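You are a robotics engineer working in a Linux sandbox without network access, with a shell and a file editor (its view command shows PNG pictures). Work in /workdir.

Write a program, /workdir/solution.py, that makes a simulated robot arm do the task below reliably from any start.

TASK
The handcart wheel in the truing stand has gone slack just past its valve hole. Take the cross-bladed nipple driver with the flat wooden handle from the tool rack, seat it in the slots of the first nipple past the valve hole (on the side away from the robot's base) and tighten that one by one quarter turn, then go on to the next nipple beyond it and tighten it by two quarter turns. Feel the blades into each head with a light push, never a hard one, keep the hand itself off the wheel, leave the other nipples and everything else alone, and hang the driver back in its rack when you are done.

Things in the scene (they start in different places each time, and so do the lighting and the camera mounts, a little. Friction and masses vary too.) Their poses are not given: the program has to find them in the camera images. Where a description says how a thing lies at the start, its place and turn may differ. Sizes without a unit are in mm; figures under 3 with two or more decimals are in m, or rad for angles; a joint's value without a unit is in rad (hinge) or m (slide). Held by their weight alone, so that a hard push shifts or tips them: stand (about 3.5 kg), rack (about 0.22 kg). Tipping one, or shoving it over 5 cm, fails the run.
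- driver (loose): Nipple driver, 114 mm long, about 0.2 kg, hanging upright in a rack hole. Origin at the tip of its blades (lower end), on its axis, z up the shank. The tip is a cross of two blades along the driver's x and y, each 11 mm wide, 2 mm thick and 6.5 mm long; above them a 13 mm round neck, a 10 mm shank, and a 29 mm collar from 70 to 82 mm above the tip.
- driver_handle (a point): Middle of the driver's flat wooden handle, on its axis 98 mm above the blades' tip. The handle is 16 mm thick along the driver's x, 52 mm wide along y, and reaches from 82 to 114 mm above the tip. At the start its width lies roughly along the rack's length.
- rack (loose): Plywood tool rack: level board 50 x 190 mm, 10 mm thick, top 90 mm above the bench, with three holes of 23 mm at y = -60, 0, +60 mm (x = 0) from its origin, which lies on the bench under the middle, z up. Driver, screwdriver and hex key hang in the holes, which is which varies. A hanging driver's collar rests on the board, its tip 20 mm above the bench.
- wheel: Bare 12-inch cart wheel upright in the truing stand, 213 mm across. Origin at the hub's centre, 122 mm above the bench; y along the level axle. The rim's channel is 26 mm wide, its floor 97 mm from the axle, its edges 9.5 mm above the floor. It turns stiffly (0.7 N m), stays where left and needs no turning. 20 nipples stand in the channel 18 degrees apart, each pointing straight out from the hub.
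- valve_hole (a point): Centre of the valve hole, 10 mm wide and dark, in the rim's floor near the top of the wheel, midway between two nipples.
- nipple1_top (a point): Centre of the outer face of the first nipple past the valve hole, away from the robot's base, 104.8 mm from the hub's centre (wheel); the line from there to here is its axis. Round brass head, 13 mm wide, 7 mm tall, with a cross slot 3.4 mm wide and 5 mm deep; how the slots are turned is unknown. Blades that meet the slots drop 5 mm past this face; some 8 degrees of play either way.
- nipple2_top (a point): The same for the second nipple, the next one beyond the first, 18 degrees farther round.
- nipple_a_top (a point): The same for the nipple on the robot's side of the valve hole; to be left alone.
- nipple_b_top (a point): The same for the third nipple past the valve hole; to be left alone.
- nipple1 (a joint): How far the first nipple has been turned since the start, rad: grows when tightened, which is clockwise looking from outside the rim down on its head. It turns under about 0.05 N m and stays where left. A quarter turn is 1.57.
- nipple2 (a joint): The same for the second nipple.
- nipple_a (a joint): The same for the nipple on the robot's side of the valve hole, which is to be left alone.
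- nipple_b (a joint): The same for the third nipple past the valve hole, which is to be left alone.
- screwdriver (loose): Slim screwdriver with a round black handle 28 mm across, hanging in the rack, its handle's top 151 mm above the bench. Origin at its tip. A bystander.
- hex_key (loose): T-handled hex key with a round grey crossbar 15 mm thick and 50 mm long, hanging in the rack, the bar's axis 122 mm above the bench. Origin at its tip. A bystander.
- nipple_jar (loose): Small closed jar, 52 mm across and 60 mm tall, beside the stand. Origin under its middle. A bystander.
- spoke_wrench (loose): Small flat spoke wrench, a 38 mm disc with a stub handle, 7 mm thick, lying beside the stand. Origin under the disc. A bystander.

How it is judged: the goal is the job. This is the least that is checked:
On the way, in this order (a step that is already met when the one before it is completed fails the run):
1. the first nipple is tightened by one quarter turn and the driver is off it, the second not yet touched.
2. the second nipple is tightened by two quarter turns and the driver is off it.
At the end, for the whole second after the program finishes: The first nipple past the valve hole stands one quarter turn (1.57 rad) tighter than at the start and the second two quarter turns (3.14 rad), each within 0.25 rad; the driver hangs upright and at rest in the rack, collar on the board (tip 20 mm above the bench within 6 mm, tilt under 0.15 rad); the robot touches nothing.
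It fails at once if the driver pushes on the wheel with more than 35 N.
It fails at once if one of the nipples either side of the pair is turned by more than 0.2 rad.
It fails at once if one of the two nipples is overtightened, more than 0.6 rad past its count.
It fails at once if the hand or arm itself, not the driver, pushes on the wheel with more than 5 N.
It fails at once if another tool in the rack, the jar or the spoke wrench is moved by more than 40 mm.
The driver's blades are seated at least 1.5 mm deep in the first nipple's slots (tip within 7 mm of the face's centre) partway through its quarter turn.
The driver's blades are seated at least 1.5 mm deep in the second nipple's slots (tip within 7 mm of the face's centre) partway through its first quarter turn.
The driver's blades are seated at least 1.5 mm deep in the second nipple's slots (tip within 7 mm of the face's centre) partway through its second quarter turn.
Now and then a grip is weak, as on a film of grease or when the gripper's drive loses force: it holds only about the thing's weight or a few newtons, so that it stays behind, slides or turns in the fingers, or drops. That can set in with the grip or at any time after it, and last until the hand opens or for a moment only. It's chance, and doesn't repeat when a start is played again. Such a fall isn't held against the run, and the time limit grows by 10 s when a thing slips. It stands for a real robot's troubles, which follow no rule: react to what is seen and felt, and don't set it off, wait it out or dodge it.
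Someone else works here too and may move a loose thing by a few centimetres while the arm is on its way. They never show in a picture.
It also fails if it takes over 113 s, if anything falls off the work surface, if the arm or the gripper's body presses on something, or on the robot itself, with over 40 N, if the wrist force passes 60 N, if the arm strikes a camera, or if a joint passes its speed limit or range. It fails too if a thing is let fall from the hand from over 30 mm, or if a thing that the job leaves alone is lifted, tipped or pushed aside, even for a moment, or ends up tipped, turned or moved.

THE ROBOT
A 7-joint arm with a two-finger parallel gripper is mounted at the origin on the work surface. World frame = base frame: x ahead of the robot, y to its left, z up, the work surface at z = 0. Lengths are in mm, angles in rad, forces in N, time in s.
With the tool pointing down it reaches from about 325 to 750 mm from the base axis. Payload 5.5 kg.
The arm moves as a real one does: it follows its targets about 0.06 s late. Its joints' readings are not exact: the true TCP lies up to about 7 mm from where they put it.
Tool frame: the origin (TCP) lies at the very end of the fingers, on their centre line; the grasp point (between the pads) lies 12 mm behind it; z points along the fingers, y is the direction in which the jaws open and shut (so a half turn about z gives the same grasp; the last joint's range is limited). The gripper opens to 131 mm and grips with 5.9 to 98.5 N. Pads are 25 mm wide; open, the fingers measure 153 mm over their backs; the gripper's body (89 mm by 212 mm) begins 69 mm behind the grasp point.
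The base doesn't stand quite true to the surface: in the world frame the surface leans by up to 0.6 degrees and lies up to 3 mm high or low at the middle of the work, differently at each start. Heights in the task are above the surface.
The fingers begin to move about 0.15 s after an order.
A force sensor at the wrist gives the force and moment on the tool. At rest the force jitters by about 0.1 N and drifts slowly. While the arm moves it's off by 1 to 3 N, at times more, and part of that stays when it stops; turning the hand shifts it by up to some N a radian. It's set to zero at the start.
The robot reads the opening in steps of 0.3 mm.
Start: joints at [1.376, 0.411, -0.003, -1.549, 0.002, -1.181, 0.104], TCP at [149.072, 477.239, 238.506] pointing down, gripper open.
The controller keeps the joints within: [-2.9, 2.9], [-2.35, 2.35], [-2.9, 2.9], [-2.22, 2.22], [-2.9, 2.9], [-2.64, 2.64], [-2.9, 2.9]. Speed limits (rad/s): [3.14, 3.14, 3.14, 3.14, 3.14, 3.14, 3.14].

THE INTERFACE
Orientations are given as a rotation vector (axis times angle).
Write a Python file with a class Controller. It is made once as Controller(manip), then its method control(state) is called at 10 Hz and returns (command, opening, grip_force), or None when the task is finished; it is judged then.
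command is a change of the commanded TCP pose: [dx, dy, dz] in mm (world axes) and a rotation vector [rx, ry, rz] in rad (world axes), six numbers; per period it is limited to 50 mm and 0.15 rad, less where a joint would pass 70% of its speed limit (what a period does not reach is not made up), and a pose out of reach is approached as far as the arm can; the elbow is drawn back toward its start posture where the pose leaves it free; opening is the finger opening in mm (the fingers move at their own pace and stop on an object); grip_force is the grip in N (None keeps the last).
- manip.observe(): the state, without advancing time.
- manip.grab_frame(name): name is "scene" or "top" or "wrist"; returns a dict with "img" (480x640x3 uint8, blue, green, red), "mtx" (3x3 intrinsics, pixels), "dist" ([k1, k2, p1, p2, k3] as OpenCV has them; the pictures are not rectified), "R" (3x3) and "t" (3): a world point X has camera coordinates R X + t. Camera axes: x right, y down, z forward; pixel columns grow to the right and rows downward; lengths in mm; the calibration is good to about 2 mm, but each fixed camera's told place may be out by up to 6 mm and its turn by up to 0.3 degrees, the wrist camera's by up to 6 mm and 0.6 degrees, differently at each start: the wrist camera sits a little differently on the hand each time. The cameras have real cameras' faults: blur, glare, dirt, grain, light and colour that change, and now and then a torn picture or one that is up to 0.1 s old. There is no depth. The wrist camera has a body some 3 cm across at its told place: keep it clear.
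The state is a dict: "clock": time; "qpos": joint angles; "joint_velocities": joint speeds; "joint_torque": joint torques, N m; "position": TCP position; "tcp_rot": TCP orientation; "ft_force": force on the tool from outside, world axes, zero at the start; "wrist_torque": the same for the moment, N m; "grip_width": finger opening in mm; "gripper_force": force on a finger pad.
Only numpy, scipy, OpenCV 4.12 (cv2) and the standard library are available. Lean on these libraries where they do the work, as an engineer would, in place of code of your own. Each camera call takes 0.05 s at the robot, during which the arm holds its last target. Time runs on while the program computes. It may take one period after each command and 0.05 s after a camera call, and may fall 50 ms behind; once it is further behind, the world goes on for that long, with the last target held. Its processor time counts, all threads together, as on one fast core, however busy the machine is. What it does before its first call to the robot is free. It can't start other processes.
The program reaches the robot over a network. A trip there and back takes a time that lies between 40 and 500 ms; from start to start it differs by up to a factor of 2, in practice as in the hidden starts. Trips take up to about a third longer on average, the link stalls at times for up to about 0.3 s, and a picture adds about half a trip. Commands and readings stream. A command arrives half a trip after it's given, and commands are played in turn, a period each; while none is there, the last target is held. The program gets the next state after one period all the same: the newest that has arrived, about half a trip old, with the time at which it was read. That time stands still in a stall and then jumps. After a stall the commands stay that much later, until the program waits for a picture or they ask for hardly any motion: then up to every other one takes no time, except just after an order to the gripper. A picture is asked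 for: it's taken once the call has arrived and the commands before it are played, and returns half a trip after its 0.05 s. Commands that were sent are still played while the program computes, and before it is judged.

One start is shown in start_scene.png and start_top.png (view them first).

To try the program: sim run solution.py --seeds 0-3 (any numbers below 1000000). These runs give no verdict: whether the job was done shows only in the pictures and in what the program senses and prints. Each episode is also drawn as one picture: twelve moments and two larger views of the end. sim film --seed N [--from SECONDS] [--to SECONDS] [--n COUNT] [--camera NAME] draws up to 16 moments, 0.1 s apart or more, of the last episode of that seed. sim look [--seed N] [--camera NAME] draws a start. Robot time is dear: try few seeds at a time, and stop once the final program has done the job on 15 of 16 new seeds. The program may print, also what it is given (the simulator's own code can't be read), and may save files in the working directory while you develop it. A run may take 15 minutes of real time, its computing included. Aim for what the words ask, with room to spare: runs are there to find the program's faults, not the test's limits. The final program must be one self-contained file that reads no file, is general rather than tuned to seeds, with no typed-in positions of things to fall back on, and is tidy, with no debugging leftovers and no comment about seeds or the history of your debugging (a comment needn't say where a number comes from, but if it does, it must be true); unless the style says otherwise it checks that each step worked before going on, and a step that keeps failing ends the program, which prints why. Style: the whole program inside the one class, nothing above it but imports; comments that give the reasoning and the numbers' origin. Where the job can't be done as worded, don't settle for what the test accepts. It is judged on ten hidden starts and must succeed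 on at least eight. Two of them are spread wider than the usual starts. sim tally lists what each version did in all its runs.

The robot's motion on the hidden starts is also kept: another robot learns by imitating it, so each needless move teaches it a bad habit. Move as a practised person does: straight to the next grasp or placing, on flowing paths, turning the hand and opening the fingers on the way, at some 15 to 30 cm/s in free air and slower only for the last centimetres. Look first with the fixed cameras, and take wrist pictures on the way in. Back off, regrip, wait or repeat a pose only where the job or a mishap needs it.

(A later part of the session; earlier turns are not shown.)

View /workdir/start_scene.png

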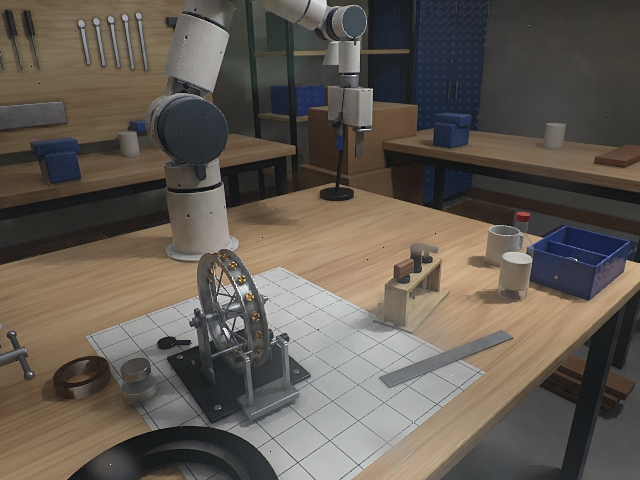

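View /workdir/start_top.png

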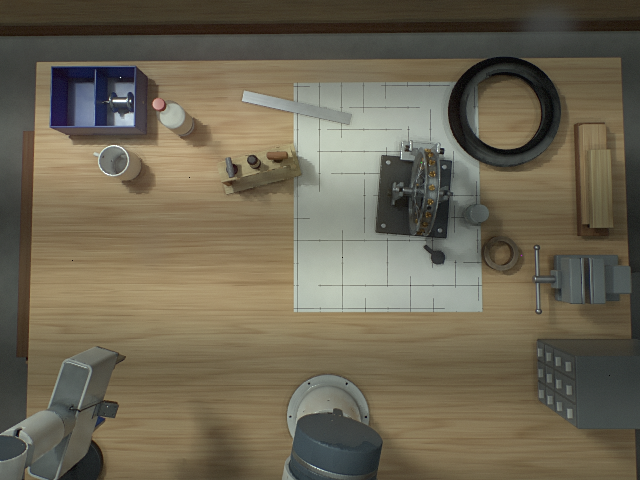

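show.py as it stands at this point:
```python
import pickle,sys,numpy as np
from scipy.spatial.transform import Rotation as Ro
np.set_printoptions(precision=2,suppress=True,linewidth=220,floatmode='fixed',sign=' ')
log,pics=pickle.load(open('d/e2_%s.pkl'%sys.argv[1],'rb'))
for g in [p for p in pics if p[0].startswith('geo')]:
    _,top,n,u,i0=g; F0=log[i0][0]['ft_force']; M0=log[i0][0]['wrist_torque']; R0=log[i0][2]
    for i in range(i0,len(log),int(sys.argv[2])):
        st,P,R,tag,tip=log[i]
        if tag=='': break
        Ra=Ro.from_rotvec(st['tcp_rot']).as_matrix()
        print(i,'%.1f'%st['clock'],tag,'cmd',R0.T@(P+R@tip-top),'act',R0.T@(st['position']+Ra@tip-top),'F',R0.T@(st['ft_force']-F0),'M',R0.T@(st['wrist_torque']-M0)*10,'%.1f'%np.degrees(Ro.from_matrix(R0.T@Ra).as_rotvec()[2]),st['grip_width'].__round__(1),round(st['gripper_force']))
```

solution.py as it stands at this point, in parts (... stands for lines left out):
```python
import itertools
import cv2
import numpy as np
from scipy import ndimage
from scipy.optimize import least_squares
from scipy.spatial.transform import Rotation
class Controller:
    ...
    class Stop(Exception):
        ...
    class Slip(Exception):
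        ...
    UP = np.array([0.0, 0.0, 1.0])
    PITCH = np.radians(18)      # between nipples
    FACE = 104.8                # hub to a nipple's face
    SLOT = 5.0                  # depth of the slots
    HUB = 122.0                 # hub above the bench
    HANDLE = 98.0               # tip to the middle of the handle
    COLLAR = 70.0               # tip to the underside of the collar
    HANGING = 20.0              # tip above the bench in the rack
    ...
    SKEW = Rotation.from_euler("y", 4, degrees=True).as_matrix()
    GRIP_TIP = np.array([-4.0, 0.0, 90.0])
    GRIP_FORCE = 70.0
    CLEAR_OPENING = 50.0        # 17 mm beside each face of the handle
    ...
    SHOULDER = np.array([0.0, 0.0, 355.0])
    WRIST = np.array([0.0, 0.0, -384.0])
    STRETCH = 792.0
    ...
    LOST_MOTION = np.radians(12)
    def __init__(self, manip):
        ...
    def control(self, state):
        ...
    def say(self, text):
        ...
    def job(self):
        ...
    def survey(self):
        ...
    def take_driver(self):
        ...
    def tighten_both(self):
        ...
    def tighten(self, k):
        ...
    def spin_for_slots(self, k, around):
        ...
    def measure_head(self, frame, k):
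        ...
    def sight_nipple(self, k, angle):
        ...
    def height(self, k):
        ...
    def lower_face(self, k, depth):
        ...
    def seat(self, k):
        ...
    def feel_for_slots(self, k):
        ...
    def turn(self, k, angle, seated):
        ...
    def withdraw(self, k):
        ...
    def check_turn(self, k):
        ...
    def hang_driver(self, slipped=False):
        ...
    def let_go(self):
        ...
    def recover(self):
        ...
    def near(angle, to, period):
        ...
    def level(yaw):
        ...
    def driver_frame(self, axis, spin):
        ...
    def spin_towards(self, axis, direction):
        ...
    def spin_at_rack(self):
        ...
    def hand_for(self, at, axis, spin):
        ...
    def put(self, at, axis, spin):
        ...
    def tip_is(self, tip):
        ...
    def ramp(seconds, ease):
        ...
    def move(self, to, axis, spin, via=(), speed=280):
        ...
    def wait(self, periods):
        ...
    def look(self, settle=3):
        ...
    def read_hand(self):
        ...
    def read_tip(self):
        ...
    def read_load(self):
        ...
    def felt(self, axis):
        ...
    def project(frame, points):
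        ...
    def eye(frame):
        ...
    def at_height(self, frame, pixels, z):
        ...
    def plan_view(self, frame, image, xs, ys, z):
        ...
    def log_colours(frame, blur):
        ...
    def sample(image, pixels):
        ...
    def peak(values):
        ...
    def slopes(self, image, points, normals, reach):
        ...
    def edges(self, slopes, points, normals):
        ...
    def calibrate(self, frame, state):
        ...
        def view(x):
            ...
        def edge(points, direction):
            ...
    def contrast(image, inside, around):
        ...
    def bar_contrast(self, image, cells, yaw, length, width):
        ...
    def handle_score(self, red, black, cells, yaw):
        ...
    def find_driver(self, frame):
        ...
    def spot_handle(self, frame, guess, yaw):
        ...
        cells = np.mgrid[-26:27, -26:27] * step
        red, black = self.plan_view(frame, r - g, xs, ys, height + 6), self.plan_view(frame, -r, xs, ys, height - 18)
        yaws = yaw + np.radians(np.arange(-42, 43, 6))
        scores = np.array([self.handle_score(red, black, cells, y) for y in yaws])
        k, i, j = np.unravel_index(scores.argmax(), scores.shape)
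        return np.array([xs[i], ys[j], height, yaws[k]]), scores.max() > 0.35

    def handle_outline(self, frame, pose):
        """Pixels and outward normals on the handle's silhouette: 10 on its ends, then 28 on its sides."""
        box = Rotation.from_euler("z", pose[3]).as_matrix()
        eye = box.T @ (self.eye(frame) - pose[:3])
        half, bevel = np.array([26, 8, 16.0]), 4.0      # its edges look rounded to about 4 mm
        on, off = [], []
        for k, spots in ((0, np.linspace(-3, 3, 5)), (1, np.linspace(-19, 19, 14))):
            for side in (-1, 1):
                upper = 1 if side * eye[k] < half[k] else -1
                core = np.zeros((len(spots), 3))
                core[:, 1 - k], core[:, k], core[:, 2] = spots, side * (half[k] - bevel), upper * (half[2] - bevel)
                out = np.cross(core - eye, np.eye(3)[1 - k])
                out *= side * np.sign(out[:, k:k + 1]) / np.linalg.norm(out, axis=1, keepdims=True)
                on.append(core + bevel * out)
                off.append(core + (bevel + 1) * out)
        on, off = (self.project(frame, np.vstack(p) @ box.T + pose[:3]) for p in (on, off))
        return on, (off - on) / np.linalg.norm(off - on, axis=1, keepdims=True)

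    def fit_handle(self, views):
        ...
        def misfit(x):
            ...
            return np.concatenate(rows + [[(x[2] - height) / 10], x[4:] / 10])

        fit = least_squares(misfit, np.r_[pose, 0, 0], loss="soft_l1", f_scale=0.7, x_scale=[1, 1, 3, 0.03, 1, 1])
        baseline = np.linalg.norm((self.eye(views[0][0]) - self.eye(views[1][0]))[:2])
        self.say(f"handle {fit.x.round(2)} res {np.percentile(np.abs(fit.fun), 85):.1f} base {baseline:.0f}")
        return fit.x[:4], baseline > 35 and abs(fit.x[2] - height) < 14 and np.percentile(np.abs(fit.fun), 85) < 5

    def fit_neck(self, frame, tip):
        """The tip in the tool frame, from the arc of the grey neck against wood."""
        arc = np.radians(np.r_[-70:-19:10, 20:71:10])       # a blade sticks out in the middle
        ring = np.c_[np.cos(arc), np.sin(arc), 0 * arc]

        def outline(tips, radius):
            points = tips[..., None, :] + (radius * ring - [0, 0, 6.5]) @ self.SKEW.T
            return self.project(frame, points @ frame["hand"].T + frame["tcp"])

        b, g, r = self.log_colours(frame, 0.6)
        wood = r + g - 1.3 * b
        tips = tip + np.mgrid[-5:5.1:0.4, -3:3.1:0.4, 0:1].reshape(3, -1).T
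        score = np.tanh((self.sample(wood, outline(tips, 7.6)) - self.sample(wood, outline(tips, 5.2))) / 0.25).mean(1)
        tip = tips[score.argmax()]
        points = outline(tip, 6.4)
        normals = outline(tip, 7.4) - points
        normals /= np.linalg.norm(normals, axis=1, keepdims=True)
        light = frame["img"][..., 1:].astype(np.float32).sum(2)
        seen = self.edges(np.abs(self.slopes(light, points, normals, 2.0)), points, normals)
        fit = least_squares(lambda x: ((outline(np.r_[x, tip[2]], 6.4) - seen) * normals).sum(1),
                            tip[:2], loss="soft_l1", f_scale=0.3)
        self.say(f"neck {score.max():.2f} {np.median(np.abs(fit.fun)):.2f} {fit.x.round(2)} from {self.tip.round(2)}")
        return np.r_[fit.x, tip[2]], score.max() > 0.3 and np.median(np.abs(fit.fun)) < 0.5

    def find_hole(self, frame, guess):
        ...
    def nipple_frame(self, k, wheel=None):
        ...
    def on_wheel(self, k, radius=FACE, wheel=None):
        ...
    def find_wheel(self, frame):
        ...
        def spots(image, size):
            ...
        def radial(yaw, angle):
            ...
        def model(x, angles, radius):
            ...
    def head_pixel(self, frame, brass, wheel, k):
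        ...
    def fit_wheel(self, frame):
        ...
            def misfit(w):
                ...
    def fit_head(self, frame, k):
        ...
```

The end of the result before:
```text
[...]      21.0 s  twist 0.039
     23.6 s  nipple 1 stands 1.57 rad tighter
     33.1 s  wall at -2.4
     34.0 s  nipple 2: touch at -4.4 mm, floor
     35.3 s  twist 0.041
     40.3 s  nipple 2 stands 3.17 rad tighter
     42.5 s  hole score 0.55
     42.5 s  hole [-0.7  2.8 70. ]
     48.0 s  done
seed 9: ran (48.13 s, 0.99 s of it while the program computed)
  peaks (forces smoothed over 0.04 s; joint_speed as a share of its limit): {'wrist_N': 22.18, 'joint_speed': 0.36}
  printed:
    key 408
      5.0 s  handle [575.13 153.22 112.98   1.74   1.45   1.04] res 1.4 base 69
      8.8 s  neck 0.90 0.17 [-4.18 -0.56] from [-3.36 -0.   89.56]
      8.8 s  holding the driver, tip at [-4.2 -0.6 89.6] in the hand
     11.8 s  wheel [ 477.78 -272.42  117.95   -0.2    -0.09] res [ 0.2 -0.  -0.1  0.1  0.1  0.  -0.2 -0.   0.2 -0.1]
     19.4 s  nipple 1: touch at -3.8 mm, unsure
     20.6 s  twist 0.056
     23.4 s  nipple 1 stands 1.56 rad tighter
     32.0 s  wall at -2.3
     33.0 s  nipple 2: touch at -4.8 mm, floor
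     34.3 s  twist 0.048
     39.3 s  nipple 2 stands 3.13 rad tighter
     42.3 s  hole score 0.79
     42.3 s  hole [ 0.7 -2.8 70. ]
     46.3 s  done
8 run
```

```bash
cd /workdir; sed -i 's/if r is None or st\[.clock.\]>108:/if r is None or st["clock"]>108 or np.linalg.norm(st["ft_force"])>25 or "hang_driver" in s.stack():/' mkdev.py; ls d/r_*; sim film --seed 6 --from 53.6 --to 55.1 --n 8 --camera wrist;  sim film --seed 5 --from 15.5 --to 17.2 --n 8 --camera wrist; python3 plot.py 9442 3971 408 100
```

```text
d/r_100.pkl
d/r_2550.pkl
d/r_2641.pkl
d/r_3971.pkl
d/r_408.pkl
d/r_6168.pkl
d/r_6844.pkl
d/r_9442.pkl
picture: /workdir/pics/part_0_6.png
picture: /workdir/pics/part_1_5.png
```

View /workdir/pics/part_0_6.png

View /workdir/pics/part_1_5.png

View /workdir/z1.png

```bash
cd /workdir; cat > show.py <<'E'
import pickle,sys,numpy as np
from scipy.spatial.transform import Rotation as Ro
np.set_printoptions(precision=1,suppress=True,linewidth=220,floatmode='fixed',sign=' ')
log,pics=pickle.load(open('d/r_%s.pkl'%sys.argv[1],'rb'))
for i,l in enumerate(log):
    if float(sys.argv[2])<=l['clock']<=float(sys.argv[3]) and i%int(sys.argv[4])==0:
        print(i,'%.1f'%l['clock'],l['tag'],'cmd',l['tcp']+l['hand']@l['tip'],'act',l['position']+Ro.from_rotvec(l['tcp_rot']).apply(l['tip']),'F',l['ft_force'],'%.1f %.0f'%(l['grip_width'],l['gripper_force']),l['qpos'][[2,3,6]])
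E
python3 show.py 2641 5.5 8.2 1; python3 show.py 408 42.5 46 1
```

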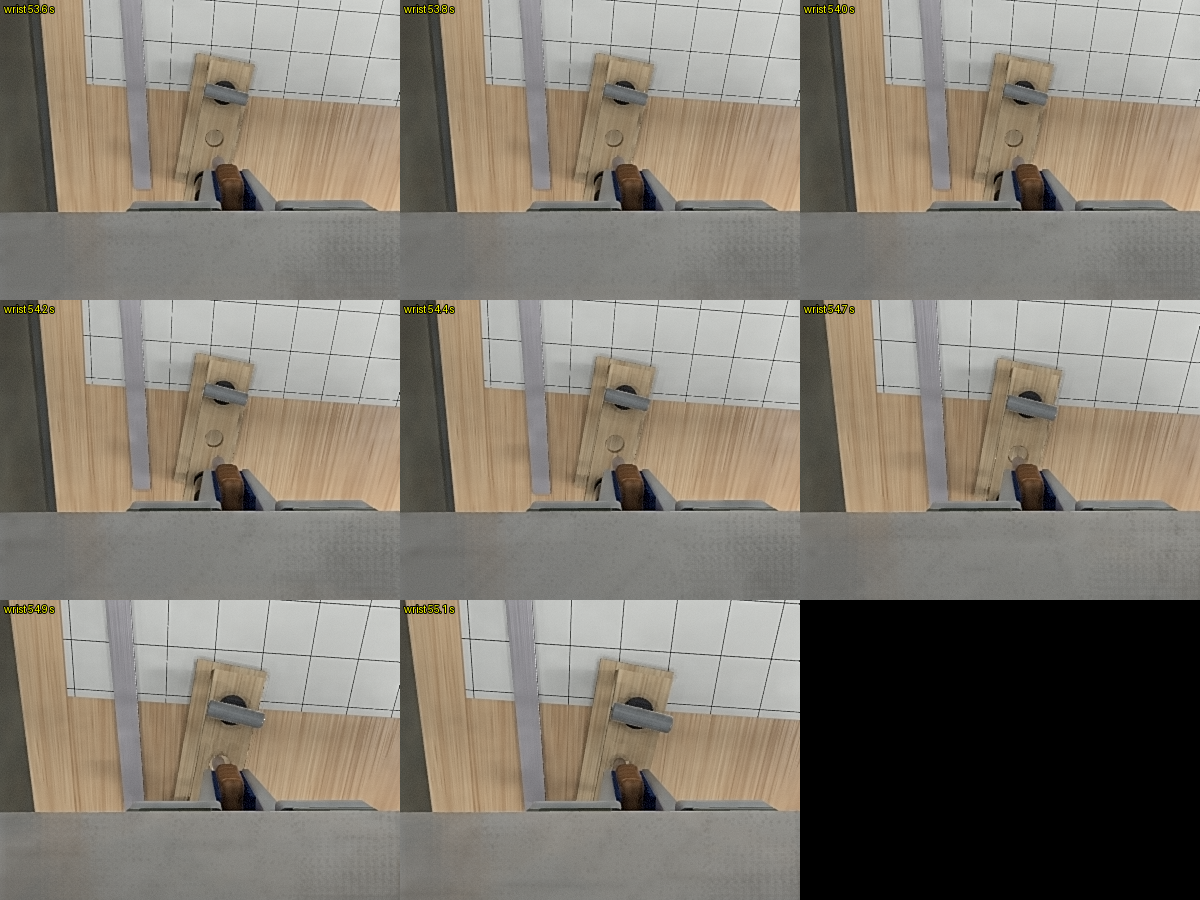

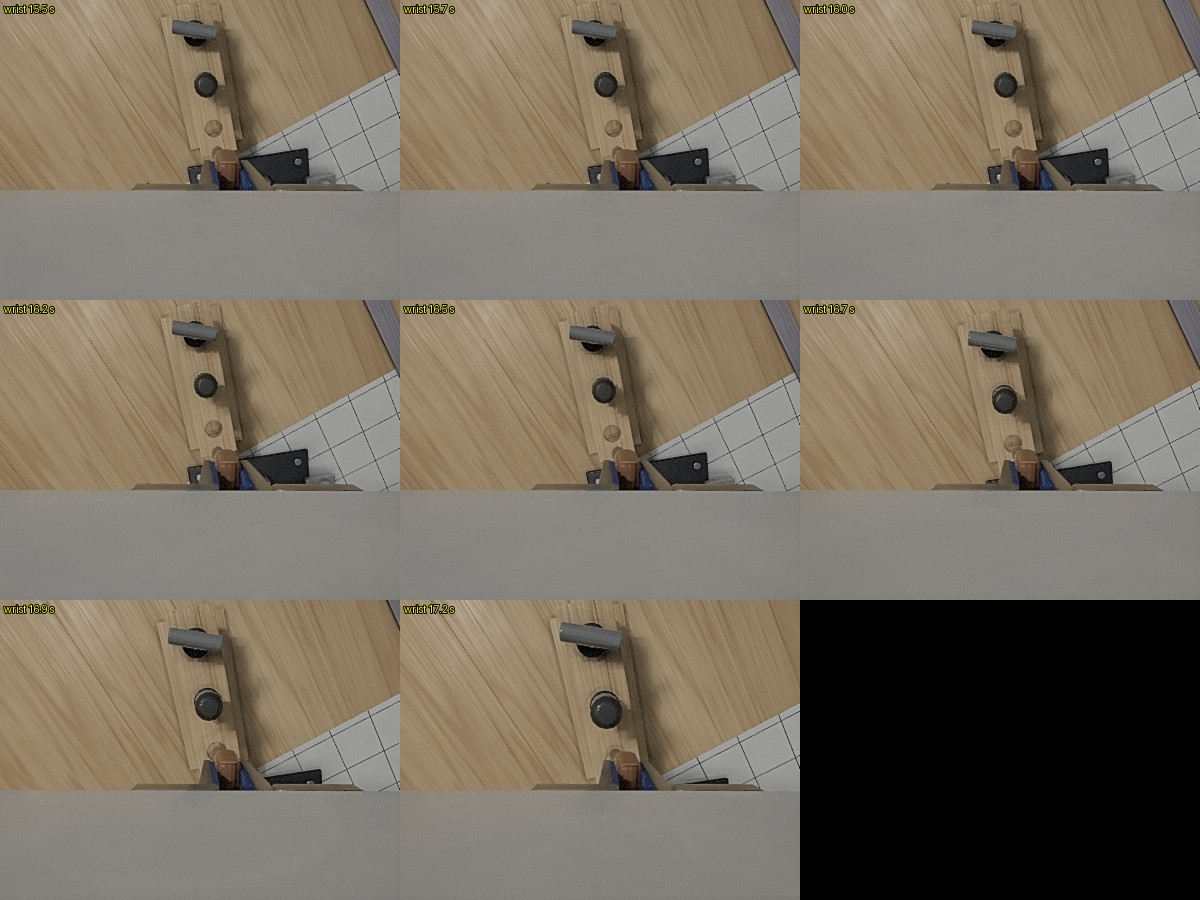

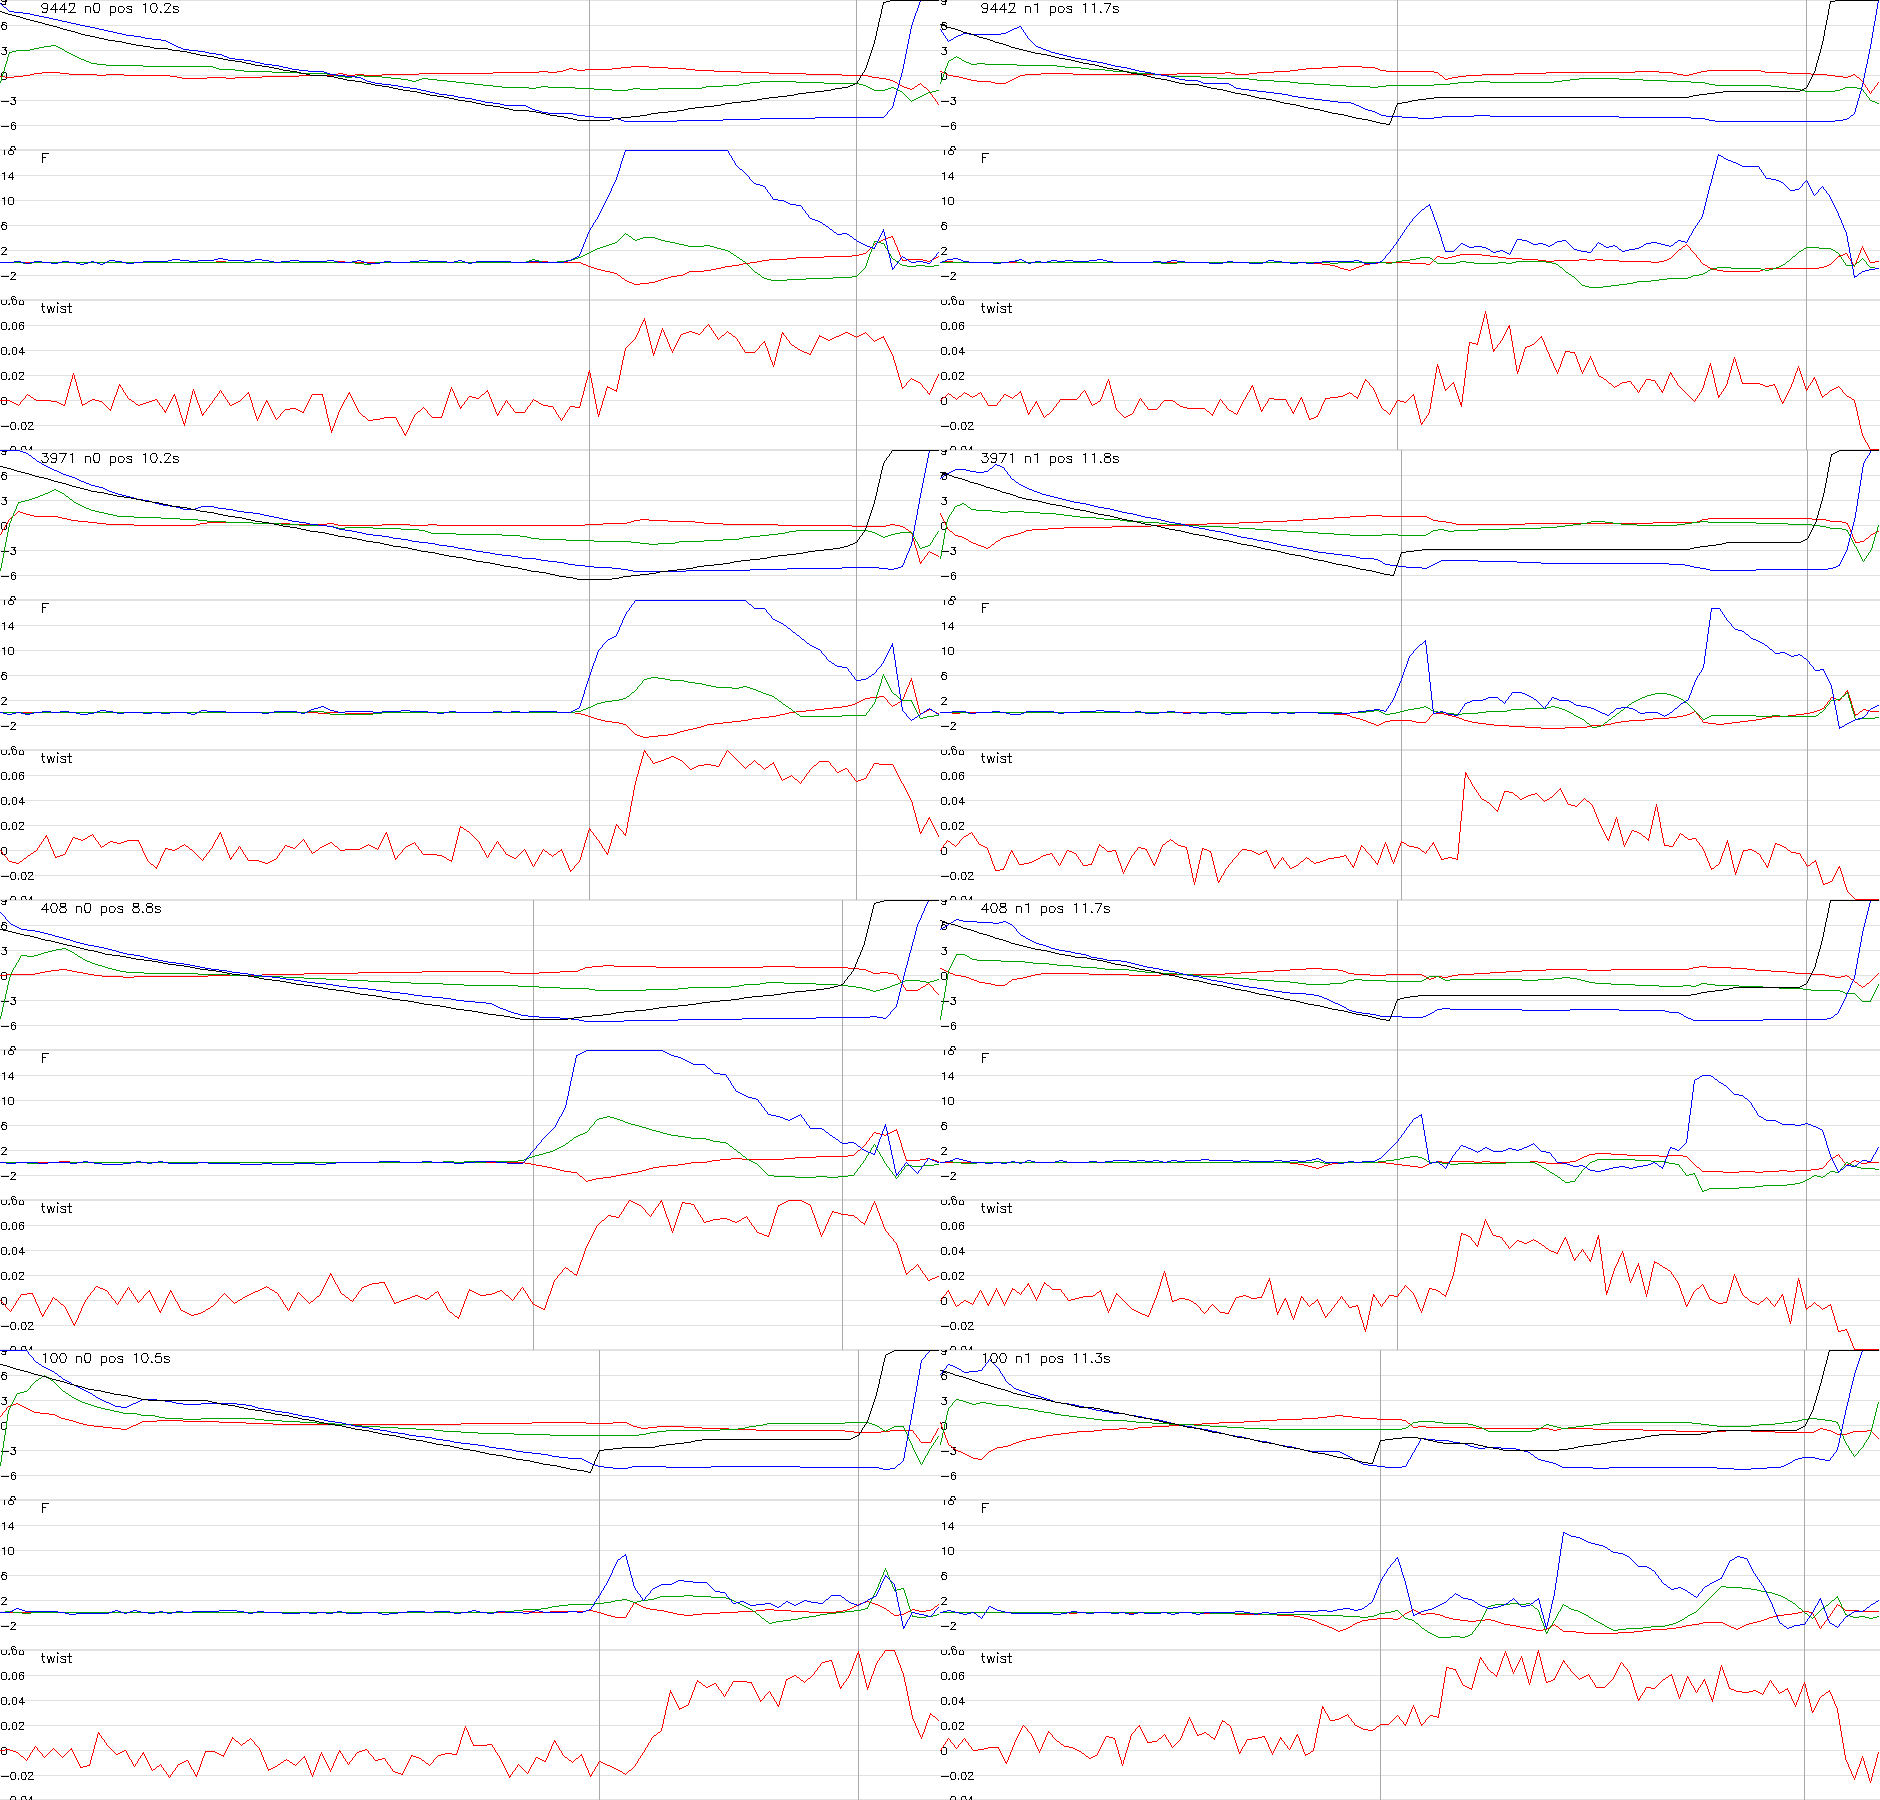

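```text
35 5.5 take_driver/move cmd [ 486.4  220.2   77.3] act [ 483.7  211.8   99.4] F [ 0.5  0.1  0.6] 50.1 0 [-0.1 -1.5 -0.9]
36 5.6 take_driver/move cmd [ 487.4  223.3   64.7] act [ 483.0  211.4   98.5] F [-0.3  0.2  0.2] 50.1 0 [-0.1 -1.5 -0.9]
37 5.7 take_driver/move cmd [ 488.2  225.8   51.0] act [ 484.8  213.9   97.0] F [-0.5  0.1 -0.3] 50.1 0 [-0.1 -1.5 -0.9]
38 5.8 take_driver/move cmd [ 488.7  227.3   38.1] act [ 487.1  217.3   90.6] F [-0.3  0.3  0.9] 50.1 0 [-0.1 -1.5 -0.9]
39 5.9 take_driver/move cmd [ 488.9  227.9   27.7] act [ 487.2  218.8   83.6] F [-0.0  0.2  0.0] 50.1 0 [-0.0 -1.5 -0.9]
40 6.0 take_driver/move cmd [ 489.0  228.2   20.7] act [ 487.6  222.1   64.8] F [-0.0  1.1  0.2] 50.1 0 [-0.0 -1.5 -0.9]
41 6.1 take_driver/move cmd [ 489.0  228.2   17.1] act [ 488.0  224.2   49.1] F [ 0.5  1.0 -0.2] 50.1 0 [-0.0 -1.5 -0.9]
42 6.2 take_driver/move cmd [ 489.0  228.2   16.0] act [ 488.2  225.5   37.4] F [ 0.1  1.4  1.0] 50.1 0 [-0.0 -1.5 -0.9]
43 6.3 take_driver/wait cmd [ 489.0  228.2   16.0] act [ 488.2  226.3   28.1] F [ 0.5  0.2 -0.8] 50.1 0 [-0.0 -1.5 -0.9]
44 6.4 take_driver/wait cmd [ 489.0  228.2   16.0] act [ 488.1  227.0   21.9] F [ 0.4  1.0  0.2] 50.1 0 [-0.0 -1.5 -0.9]
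45 6.5 take_driver/wait cmd [ 489.0  228.2   16.0] act [ 488.2  227.5   18.6] F [ 0.3  0.1 -0.7] 50.1 0 [-0.0 -1.5 -0.9]
46 6.6 take_driver/wait cmd [ 489.0  228.2   16.0] act [ 488.7  227.4   17.7] F [ 0.3  0.2  0.0] 50.1 0 [-0.0 -1.5 -0.9]
47 6.7 take_driver/wait cmd [ 489.0  228.2   16.0] act [ 488.7  227.1   17.4] F [ 0.1 -0.2  0.1] 50.1 0 [-0.0 -1.5 -0.9]
48 6.8 take_driver/wait cmd [ 489.0  228.2   16.0] act [ 488.6  226.9   17.2] F [ 0.4  0.4 -0.1] 49.6 0 [-0.0 -1.5 -0.9]
49 6.9 take_driver/wait cmd [ 489.0  228.2   16.0] act [ 488.5  226.7   16.9] F [ 0.1  0.4 -0.0] 31.9 0 [-0.0 -1.5 -0.9]
50 7.0 take_driver/move cmd [ 489.1  229.8   16.7] act [ 488.6  228.2   16.0] F [ 0.4  0.3  1.3] 15.7 70 [-0.0 -1.5 -0.9]
51 7.1 take_driver/move cmd [ 489.1  229.7   21.7] act [ 488.6  228.2   16.0] F [ 0.1  0.7  4.1] 15.7 70 [-0.0 -1.5 -0.9]
52 7.2 take_driver/move cmd [ 489.1  229.6   31.3] act [ 488.6  228.3   15.8] F [ 0.5  0.4  2.8] 16.0 29 [-0.0 -1.5 -0.9]
53 7.3 take_driver/move cmd [ 489.1  229.5   45.6] act [ 488.3  228.0   15.3] F [ 0.9  0.0  0.2] 16.0 6 [-0.0 -1.5 -0.9]
54 7.4 take_driver/move cmd [ 489.1  229.3   63.5] act [ 488.3  228.3   16.0] F [ 0.8  0.3 -1.3] 16.0 6 [-0.0 -1.5 -0.9]
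55 7.5 take_driver/move cmd [ 489.1  229.0   82.8] act [ 486.1  226.8   20.3] F [ 0.3  0.0 -0.9] 16.0 6 [-0.0 -1.5 -0.9]
56 7.6 take_driver/move cmd [ 489.1  228.8  102.1] act [ 485.6  226.4   30.4] F [-0.9 -0.3 -2.0] 16.0 6 [-0.0 -1.5 -0.9]
57 7.7 recover/move cmd [ 489.1  228.8  102.1] act [ 487.1  227.2   43.1] F [-0.2 -0.6  0.1] 10.1 0 [-0.0 -1.5 -0.9]
58 7.8 recover/move cmd [ 489.1  228.8  102.1] act [ 487.7  227.2   60.7] F [-0.9 -0.4  1.5] 1.1 0 [-0.0 -1.5 -0.9]
59 7.9 recover/move cmd [ 489.1  228.8  102.1] act [ 487.9  227.0   83.4] F [-1.1 -0.6  1.0] 0.6 0 [-0.0 -1.5 -0.9]
60 8.0 recover/move cmd [ 489.1  228.8  102.1] act [ 488.8  227.1  102.6] F [-1.5  1.2  3.4] 0.6 0 [ 0.0 -1.5 -0.9]
61 8.1 take_driver/move cmd [ 485.4  226.7  103.4] act [ 490.4  226.4  107.2] F [ 0.6  0.5  0.5] 0.6 0 [ 0.0 -1.4 -0.9]
379 42.8 hang_driver/move cmd [ 574.3  158.2  161.0] act [ 573.7  158.9  164.4] F [-0.8 -0.2 -2.2] 15.7 70 [ 0.2 -1.3  1.8]
380 42.9 hang_driver/move cmd [ 575.1  154.1  154.8] act [ 573.8  159.3  164.5] F [-0.8 -0.0 -2.2] 15.7 70 [ 0.2 -1.3  1.8]
381 43.0 hang_driver/move cmd [ 575.7  151.2  144.3] act [ 573.9  159.4  164.3] F [-1.0  0.1 -2.1] 15.7 70 [ 0.2 -1.3  1.8]
382 43.1 hang_driver/move cmd [ 575.8  150.6  130.6] act [ 574.5  158.9  163.4] F [-1.4 -0.5 -2.8] 15.7 70 [ 0.2 -1.3  1.8]
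383 43.2 hang_driver/move cmd [ 575.8  150.5  115.7] act [ 577.9  157.5  161.1] F [ 0.5 -1.0 -1.0] 15.7 70 [ 0.2 -1.3  1.8]
384 43.3 hang_driver/move cmd [ 575.8  150.4  100.8] act [ 577.6  155.4  154.9] F [-0.8  0.9 -0.4] 15.7 70 [ 0.2 -1.3  1.8]
385 43.4 hang_driver/move cmd [ 575.8  150.4   85.9] act [ 577.0  151.4  141.6] F [-0.5 -0.1 -2.0] 15.7 70 [ 0.2 -1.3  1.8]
386 43.5 hang_driver/move cmd [ 575.8  150.4   71.0] act [ 577.0  149.1  127.0] F [-2.6 -0.6 -2.6] 15.7 70 [ 0.2 -1.3  1.8]
387 43.6 hang_driver/move cmd [ 575.8  150.4   56.2] act [ 577.2  147.3  111.9] F [-1.8  1.0 -2.7] 15.7 70 [ 0.2 -1.3  1.7]
388 43.7 hang_driver/move cmd [ 575.8  150.4   42.4] act [ 577.2  147.6   97.0] F [-1.3 -0.7 -1.8] 15.7 70 [ 0.2 -1.4  1.7]
389 43.8 hang_driver/move cmd [ 575.8  150.4   31.4] act [ 577.2  147.7   80.8] F [-1.0  0.2 -2.5] 15.7 70 [ 0.2 -1.4  1.7]
390 43.9 hang_driver/move cmd [ 575.8  150.4   23.9] act [ 577.2  147.7   65.9] F [-1.5  0.7 -2.2] 15.7 70 [ 0.2 -1.4  1.7]
391 44.0 hang_driver/move cmd [ 575.8  150.4   20.1] act [ 577.1  147.7   51.2] F [-0.4 -1.4 -2.5] 15.7 70 [ 0.2 -1.4  1.7]
392 44.1 hang_driver/move cmd [ 575.8  150.4   19.0] act [ 576.9  147.7   39.8] F [-0.2 -0.7 -2.5] 15.7 70 [ 0.2 -1.4  1.7]
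393 44.2 hang_driver/wait cmd [ 575.8  150.4   19.0] act [ 576.4  147.8   30.6] F [-0.7 -0.9 -4.3] 15.7 70 [ 0.2 -1.4  1.7]
394 44.3 hang_driver/wait cmd [ 575.8  150.4   19.0] act [ 576.0  148.6   21.5] F [-0.8 -0.1 -3.8] 15.7 70 [ 0.2 -1.4  1.7]
395 44.4 hang_driver cmd [ 575.8  150.4   18.6] act [ 576.2  148.8   19.2] F [-0.7 -0.1 -2.6] 15.7 70 [ 0.2 -1.4  1.7]
396 44.5 hang_driver cmd [ 575.8  150.4   18.2] act [ 576.5  149.0   18.7] F [-0.5 -0.3 -2.1] 16.0 10 [ 0.2 -1.4  1.7]
397 44.6 hang_driver cmd [ 575.8  150.4   17.8] act [ 576.1  149.0   18.8] F [-0.6 -0.1 -1.9] 16.0 10 [ 0.2 -1.4  1.7]
398 44.7 hang_driver/let_go/wait cmd [ 575.8  150.4   17.8] act [ 576.1  149.0   18.9] F [-0.6 -0.1  0.9] 16.0 10 [ 0.2 -1.4  1.7]
399 44.8 hang_driver/let_go/wait cmd [ 575.8  150.4   17.8] act [ 576.1  148.9   18.7] F [-1.0  0.1  7.8] 16.0 10 [ 0.2 -1.4  1.7]
400 44.9 hang_driver/let_go/wait cmd [ 575.8  150.4   17.8] act [ 576.2  148.5   18.4] F [-0.5 -0.8 10.1] 16.0 10 [ 0.1 -1.4  1.7]
401 45.0 hang_driver/let_go/wait cmd [ 575.8  150.4   17.8] act [ 576.3  148.1   18.2] F [-0.3 -1.0 12.0] 16.0 10 [ 0.1 -1.4  1.7]
402 45.1 hang_driver/let_go/wait cmd [ 575.8  150.4   17.8] act [ 575.3  148.2   17.6] F [ 0.2 -1.1  0.2] 18.8 0 [ 0.1 -1.4  1.7]
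403 45.2 hang_driver/let_go/move cmd [ 575.8  150.4   19.0] act [ 574.3  148.7   16.5] F [-0.5 -0.3 -0.0] 37.8 0 [ 0.1 -1.4  1.7]
404 45.3 hang_driver/let_go/move cmd [ 575.8  150.5   23.2] act [ 574.5  148.7   16.5] F [-0.6 -0.2 -0.3] 47.9 0 [ 0.1 -1.4  1.7]
405 45.4 hang_driver/let_go/move cmd [ 575.8  150.8   31.3] act [ 575.5  148.9   17.0] F [-0.7 -0.0 -0.2] 49.8 0 [ 0.1 -1.4  1.7]
406 45.5 hang_driver/let_go/move cmd [ 575.6  151.9   43.2] act [ 576.0  149.1   17.2] F [-0.8 -0.4 -0.2] 49.8 0 [ 0.1 -1.4  1.7]
407 45.6 hang_driver/let_go/move cmd [ 575.1  154.4   58.0] act [ 576.7  149.3   17.8] F [-0.6  0.1 -0.4] 50.1 0 [ 0.1 -1.4  1.7]
408 45.7 hang_driver/let_go/move cmd [ 574.4  158.5   72.5] act [ 573.6  148.8   19.9] F [-0.7  0.2 -1.1] 50.1 0 [ 0.1 -1.4  1.7]
409 45.8 hang_driver/let_go/move cmd [ 573.6  163.2   83.5] act [ 574.3  148.7   30.1] F [-0.2  0.1 -0.7] 50.1 0 [ 0.1 -1.4  1.7]
410 45.9 hang_driver/let_go/move cmd [ 572.9  167.1   90.5] act [ 575.0  148.9   44.5] F [-1.3  0.2 -0.5] 50.1 0 [ 0.1 -1.4  1.7]
```

```bash
cd /workdir; cat > a.py <<'E'
import pickle,glob,cv2,numpy as np
from solution import *
np.set_printoptions(precision=2,suppress=True,linewidth=220)
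c=Controller(None); c.say=print; o=[]
for key in (6844,6168,3971,408):
    log,pics=pickle.load(open('d/r_%d.pkl'%key,'rb')); fs=[p for p in pics if p['where'].startswith('take')]
    yaw=np.arctan2(fs[1]['hand'][1,0],fs[1]['hand'][0,0])
    views=[(f,c.spot_handle(f,f['home'],yaw)[0]) for f in fs[:2]]; print([v[1] for v in views]); x,_=c.fit_handle(views); row=[]
    for f in fs[:2]:
        im=cv2.convertScaleAbs(cv2.resize(f['img'],None,fx=4,fy=4,interpolation=cv2.INTER_CUBIC),alpha=1.5)
        P=c.handle_outline(f,x)[0]
        for p in P: cv2.circle(im,tuple((p*4+1.5).astype(int)),2,(0,255,0),-1)
        m=(P.mean(0)*4).astype(int); row.append(im[m[1]-240:m[1]+240,m[0]-200:m[0]+200])
    row.append(cv2.convertScaleAbs(cv2.resize(fs[2]['img'][230:290,320:370],None,fx=8,fy=8,interpolation=cv2.INTER_CUBIC),alpha=1.5))
    o.append(np.vstack(row))
cv2.imwrite('z1.png',np.hstack(o))
log,pics=pickle.load(open('d/e2_670.pkl','rb')); print([(round(l[0]['grip_width']),round(l[0]['gripper_force'])) for l in log[35:70]])
E
python3 a.py
```

View /workdir/z1.png

```text
[array([494.5 , 332.5 , 118.  ,   1.29]), array([496.5 , 330.  , 118.  ,   1.29])]
handle [494.87 325.96 116.46   1.32  -2.06   1.47] res 2.5 base 100
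[array([569.5, 109.5, 118. ,   1.5]), array([570. , 107. , 118. ,   1.4])]
handle [569.03 103.19 114.38   1.35  -0.54   1.42] res 3.0 base 85
[array([580.5,  71.5, 118. ,   1.4]), array([584.  ,  69.  , 118.  ,   1.29])]
handle [583.66  68.17 111.36   1.34   1.9    1.69] res 2.5 base 78
[array([574.  , 153.5 , 118.  ,   1.78]), array([574.5 , 152.5 , 118.  ,   1.78])]
handle [575.13 153.22 112.98   1.74   1.45   1.04] res 1.4 base 69
[(56, 0), (56, 0), (56, 0), (56, 0), (56, 0), (56, 0), (56, 0), (56, 0), (56, 0), (56, 0), (56, 0), (56, 0), (43, 0), (26, 60), (25, 60), (17, 12), (16, 7), (16, 7), (16, 6), (16, 6), (16, 6), (16, 6), (16, 6), (16, 6), (4, 0), (1, 0), (1, 0), (1, 0), (1, 0), (1, 0), (1, 0), (1, 0), (1, 0), (1, 0), (1, 0)]
```

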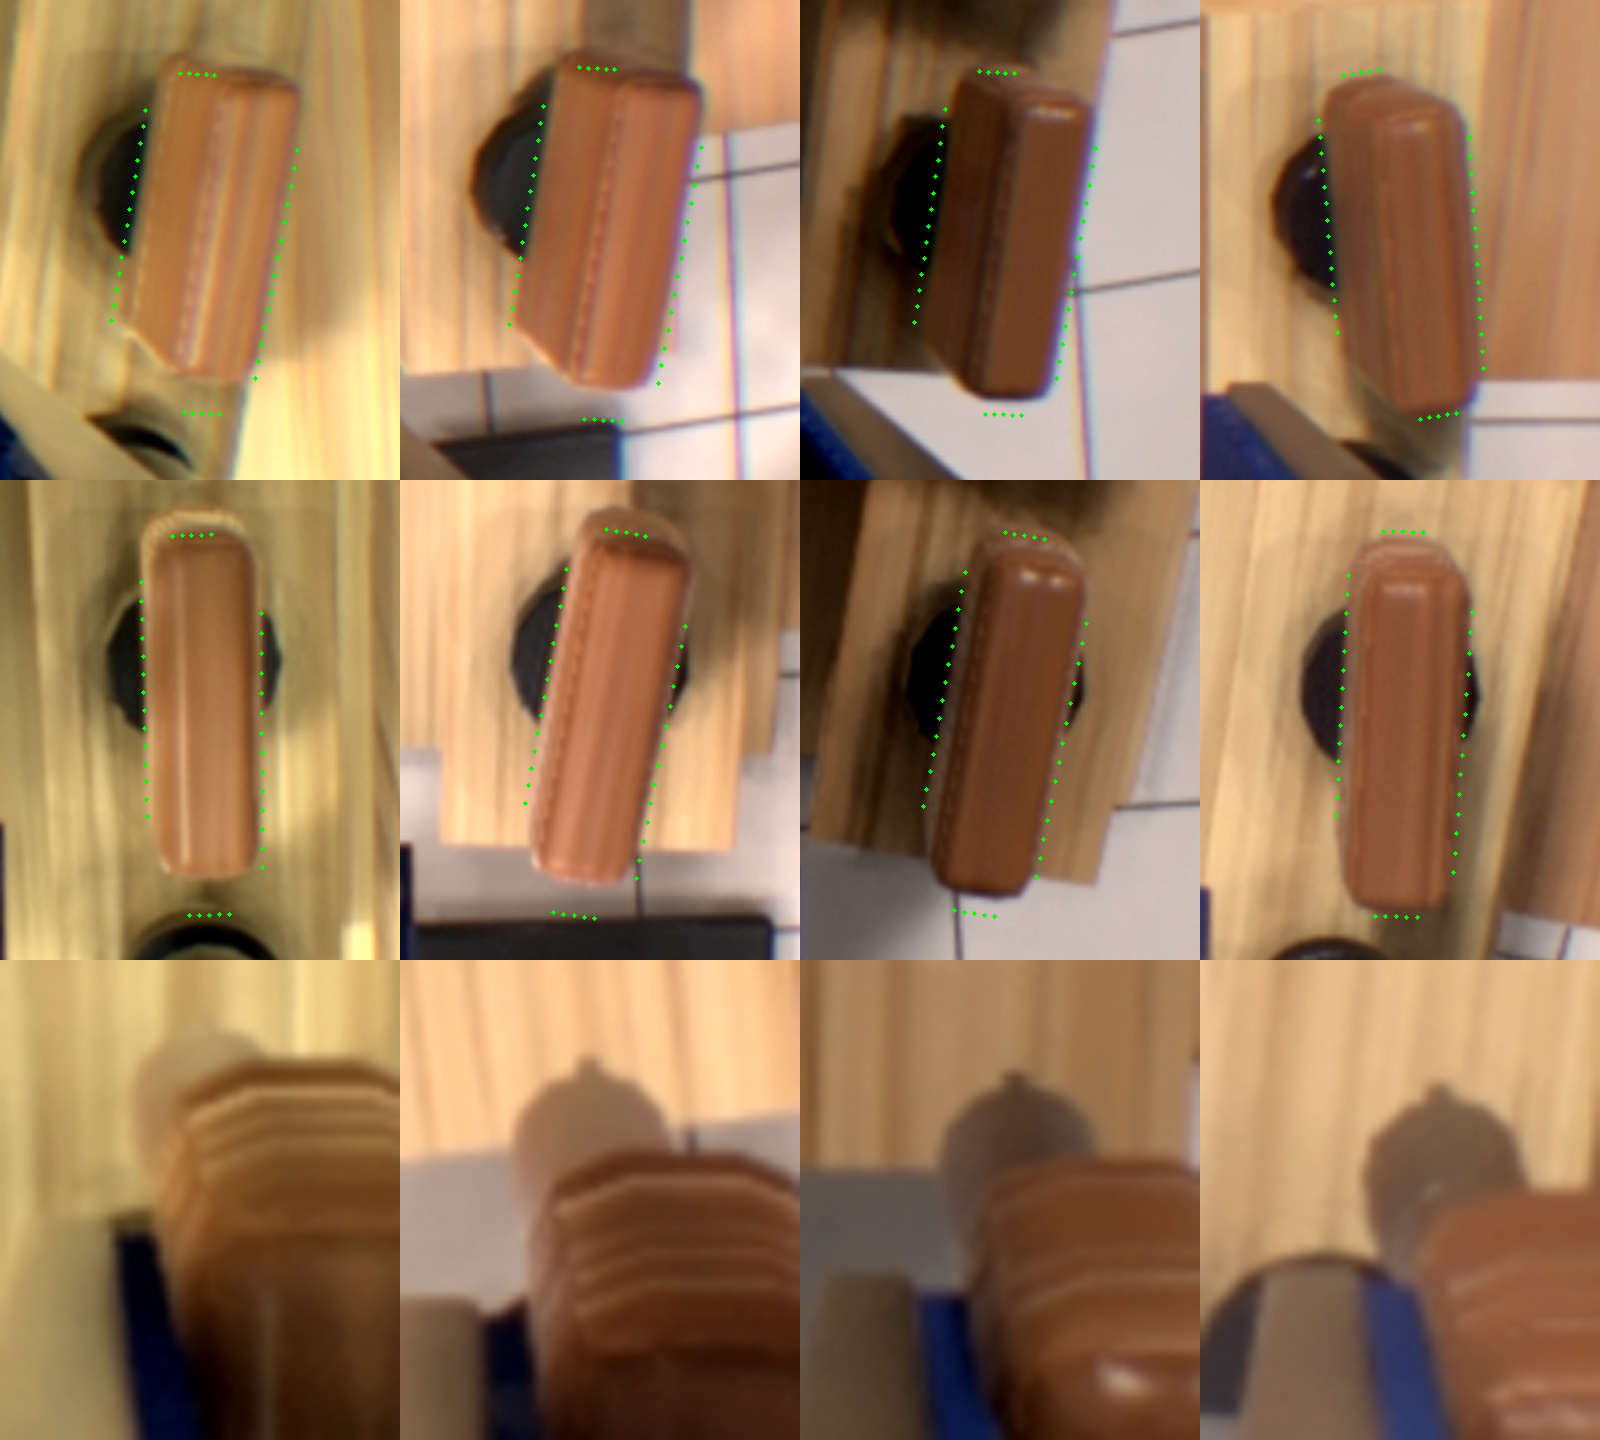

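```bash
cd /workdir; python3 - <<'E'
s=open('solution.py').read()
def between(a,b,new):
    global s
    i=s.index(a); j=s.index(b,i); s=s[:i]+new+s[j:]
between("    def handle_outline","    def fit_neck",'''    def handle_sides(self, frame, pose):
        """Pixels and outward normals along the two long edges of the handle's silhouette."""
        box = Rotation.from_euler("z", pose[3]).as_matrix()
        eye = box.T @ (self.eye(frame) - pose[:3])
        bevel = 4.0     # its edges look rounded to about this radius
        side = np.repeat([-1, 1], 12)
        upper = np.where(side * eye[1] < 8, 1, -1)
        core = np.c_[np.tile(np.linspace(-17, 17, 12), 2), side * (8 - bevel), upper * (16 - bevel)]
        out = np.cross(core - eye, [1, 0, 0])
        out *= (side * np.sign(out[:, 1]) / np.linalg.norm(out, axis=1))[:, None]
        on, off = (self.project(frame, (core + r * out) @ box.T + pose[:3]) for r in (bevel, bevel + 1))
        return on, (off - on) / np.linalg.norm(off - on, axis=1, keepdims=True)

    def fit_handle(self, views, height, doubt):
        """Refines the spotted handle from its long edges, and tells whether the views agree on it.

        The height is a guess, good to about doubt mm. The handle's ends are often lost in shadow,
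        so lengthwise it stays where it was spotted in the last view.
        """
        def pose(view, x):
            frame, spotted = view
            middle = self.at_height(frame, self.project(frame, spotted[:3]), x[1])[0]
            return np.r_[middle + x[0] * self.level(spotted[3] + np.pi / 2), x[2]]

        def misfit(x, view, outlines):
            # In dim light the rounded edges fade and the handle looks thinner, by x[3] pixels.
            rows = [((self.handle_sides(f, pose(view, x))[0] - seen) * n).sum(1) - x[3] for f, seen, n in outlines]
            return np.concatenate(rows + [[(x[1] - height) / doubt, x[3] / 10]])

        def solve(x, view, outlines):
            return least_squares(misfit, x, args=(view, outlines), loss="soft_l1", f_scale=0.7, x_scale=[1, 3, 0.03, 1])

        outlines = []
        for view in views:
            b, g, r = self.log_colours(view[0], 0.5)
            x = np.array([0, height, view[1][3], 0])
            for reach in (8, 5):
                points, normals = self.handle_sides(view[0], pose(view, x))
                slopes = 0.3 * np.abs(self.slopes(r, points, normals, reach)) - self.slopes(r - g, points, normals, reach)
                outline = (view[0], self.edges(slopes, points, normals), normals)
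                x = solve(x, view, [outline]).x
            outlines.append(outline)
        fit = solve(x, views[-1], outlines)
        handle, first = pose(views[-1], fit.x), pose(views[0], fit.x)
        apart = np.linalg.norm(handle[:2] - first[:2])
        self.say(f"handle {handle.round(2)} {fit.x.round(2)} res {np.median(np.abs(fit.fun)):.1f} apart {apart:.1f}")
        return handle, apart < 8 and abs(handle[2] - height) < 14 and np.median(np.abs(fit.fun)) < 2.5

''')
open('solution.py','w').write(s)
E
cat > a.py <<'E'
import pickle,glob,cv2,numpy as np
from solution import *
np.set_printoptions(precision=2,suppress=True,linewidth=220)
c=Controller(None); c.say=print; o=[]
for fn in sorted(glob.glob('d/r_*')):
    log,pics=pickle.load(open(fn,'rb')); fs=[p for p in pics if p['where'].startswith('take')][-4:]
    if np.linalg.norm(fs[-1]['tcp']-fs[-2]['tcp'])<2: fs=fs[:-1]
    fs=fs[-3:]
    yaw=np.arctan2(fs[1]['hand'][1,0],fs[1]['hand'][0,0])
    views=[(f,c.spot_handle(f,np.r_[f['home'][:2],20],yaw)[0]) for f in fs[:2]]; x,ok=c.fit_handle(views,118,10)
    tip=[l['tip'] for l in log if 'seat' in l['tag']][0]; true=fs[2]['home']+c.level(x[3])*(tip[0]-fs[2]['tip'][0])
    print('   ',fn,ok,'old z',fs[2]['home'][2]+98,'lengthwise err %.1f'%((x[:3]-true)@c.level(x[3])),'old %.1f'%(fs[2]['tip'][0]-tip[0]))
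E
python3 a.py
```

```text
handle [446.15 211.6  107.98   1.55] [  0.24 107.98   1.55  -0.38] res 2.1 apart 2.5
    d/r_100.pkl True old z 116.75599105677745 lengthwise err -2.8 old 0.1
handle [666.19 260.76 115.49   1.44] [  0.44 115.49   1.44   1.01] res 0.5 apart 4.1
    d/r_2550.pkl True old z 115.26086937749743 lengthwise err 0.8 old 0.1
handle [486.87 228.13 114.28   1.45] [  0.16 114.28   1.45   0.88] res 0.5 apart 1.4
    d/r_2641.pkl True old z 114.0549255600229 lengthwise err 0.4 old 0.9
handle [583.5   67.46 111.71   1.35] [  0.9  111.71   1.35   1.81] res 0.4 apart 2.9
    d/r_3971.pkl True old z 112.52071498026284 lengthwise err -2.6 old -1.6
handle [575.46 151.31 113.03   1.74] [ -0.29 113.03   1.74   0.99] res 0.5 apart 1.1
    d/r_408.pkl True old z 112.98128108859578 lengthwise err -1.1 old 0.8
handle [569.46 106.05 114.46   1.35] [  0.7  114.46   1.35   1.28] res 0.5 apart 2.4
    d/r_6168.pkl True old z 114.37976845567832 lengthwise err -0.6 old -3.5
handle [495.86 329.73 116.39   1.33] [  0.67 116.39   1.33   1.55] res 0.4 apart 2.8
    d/r_6844.pkl True old z 116.46566652390449 lengthwise err -0.1 old -4.0
handle [521.69 254.83 115.98   1.05] [  0.84 115.98   1.05   1.12] res 0.8 apart 2.6
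    d/r_9442.pkl True old z 116.18949068098993 lengthwise err -1.4 old 0.2
```

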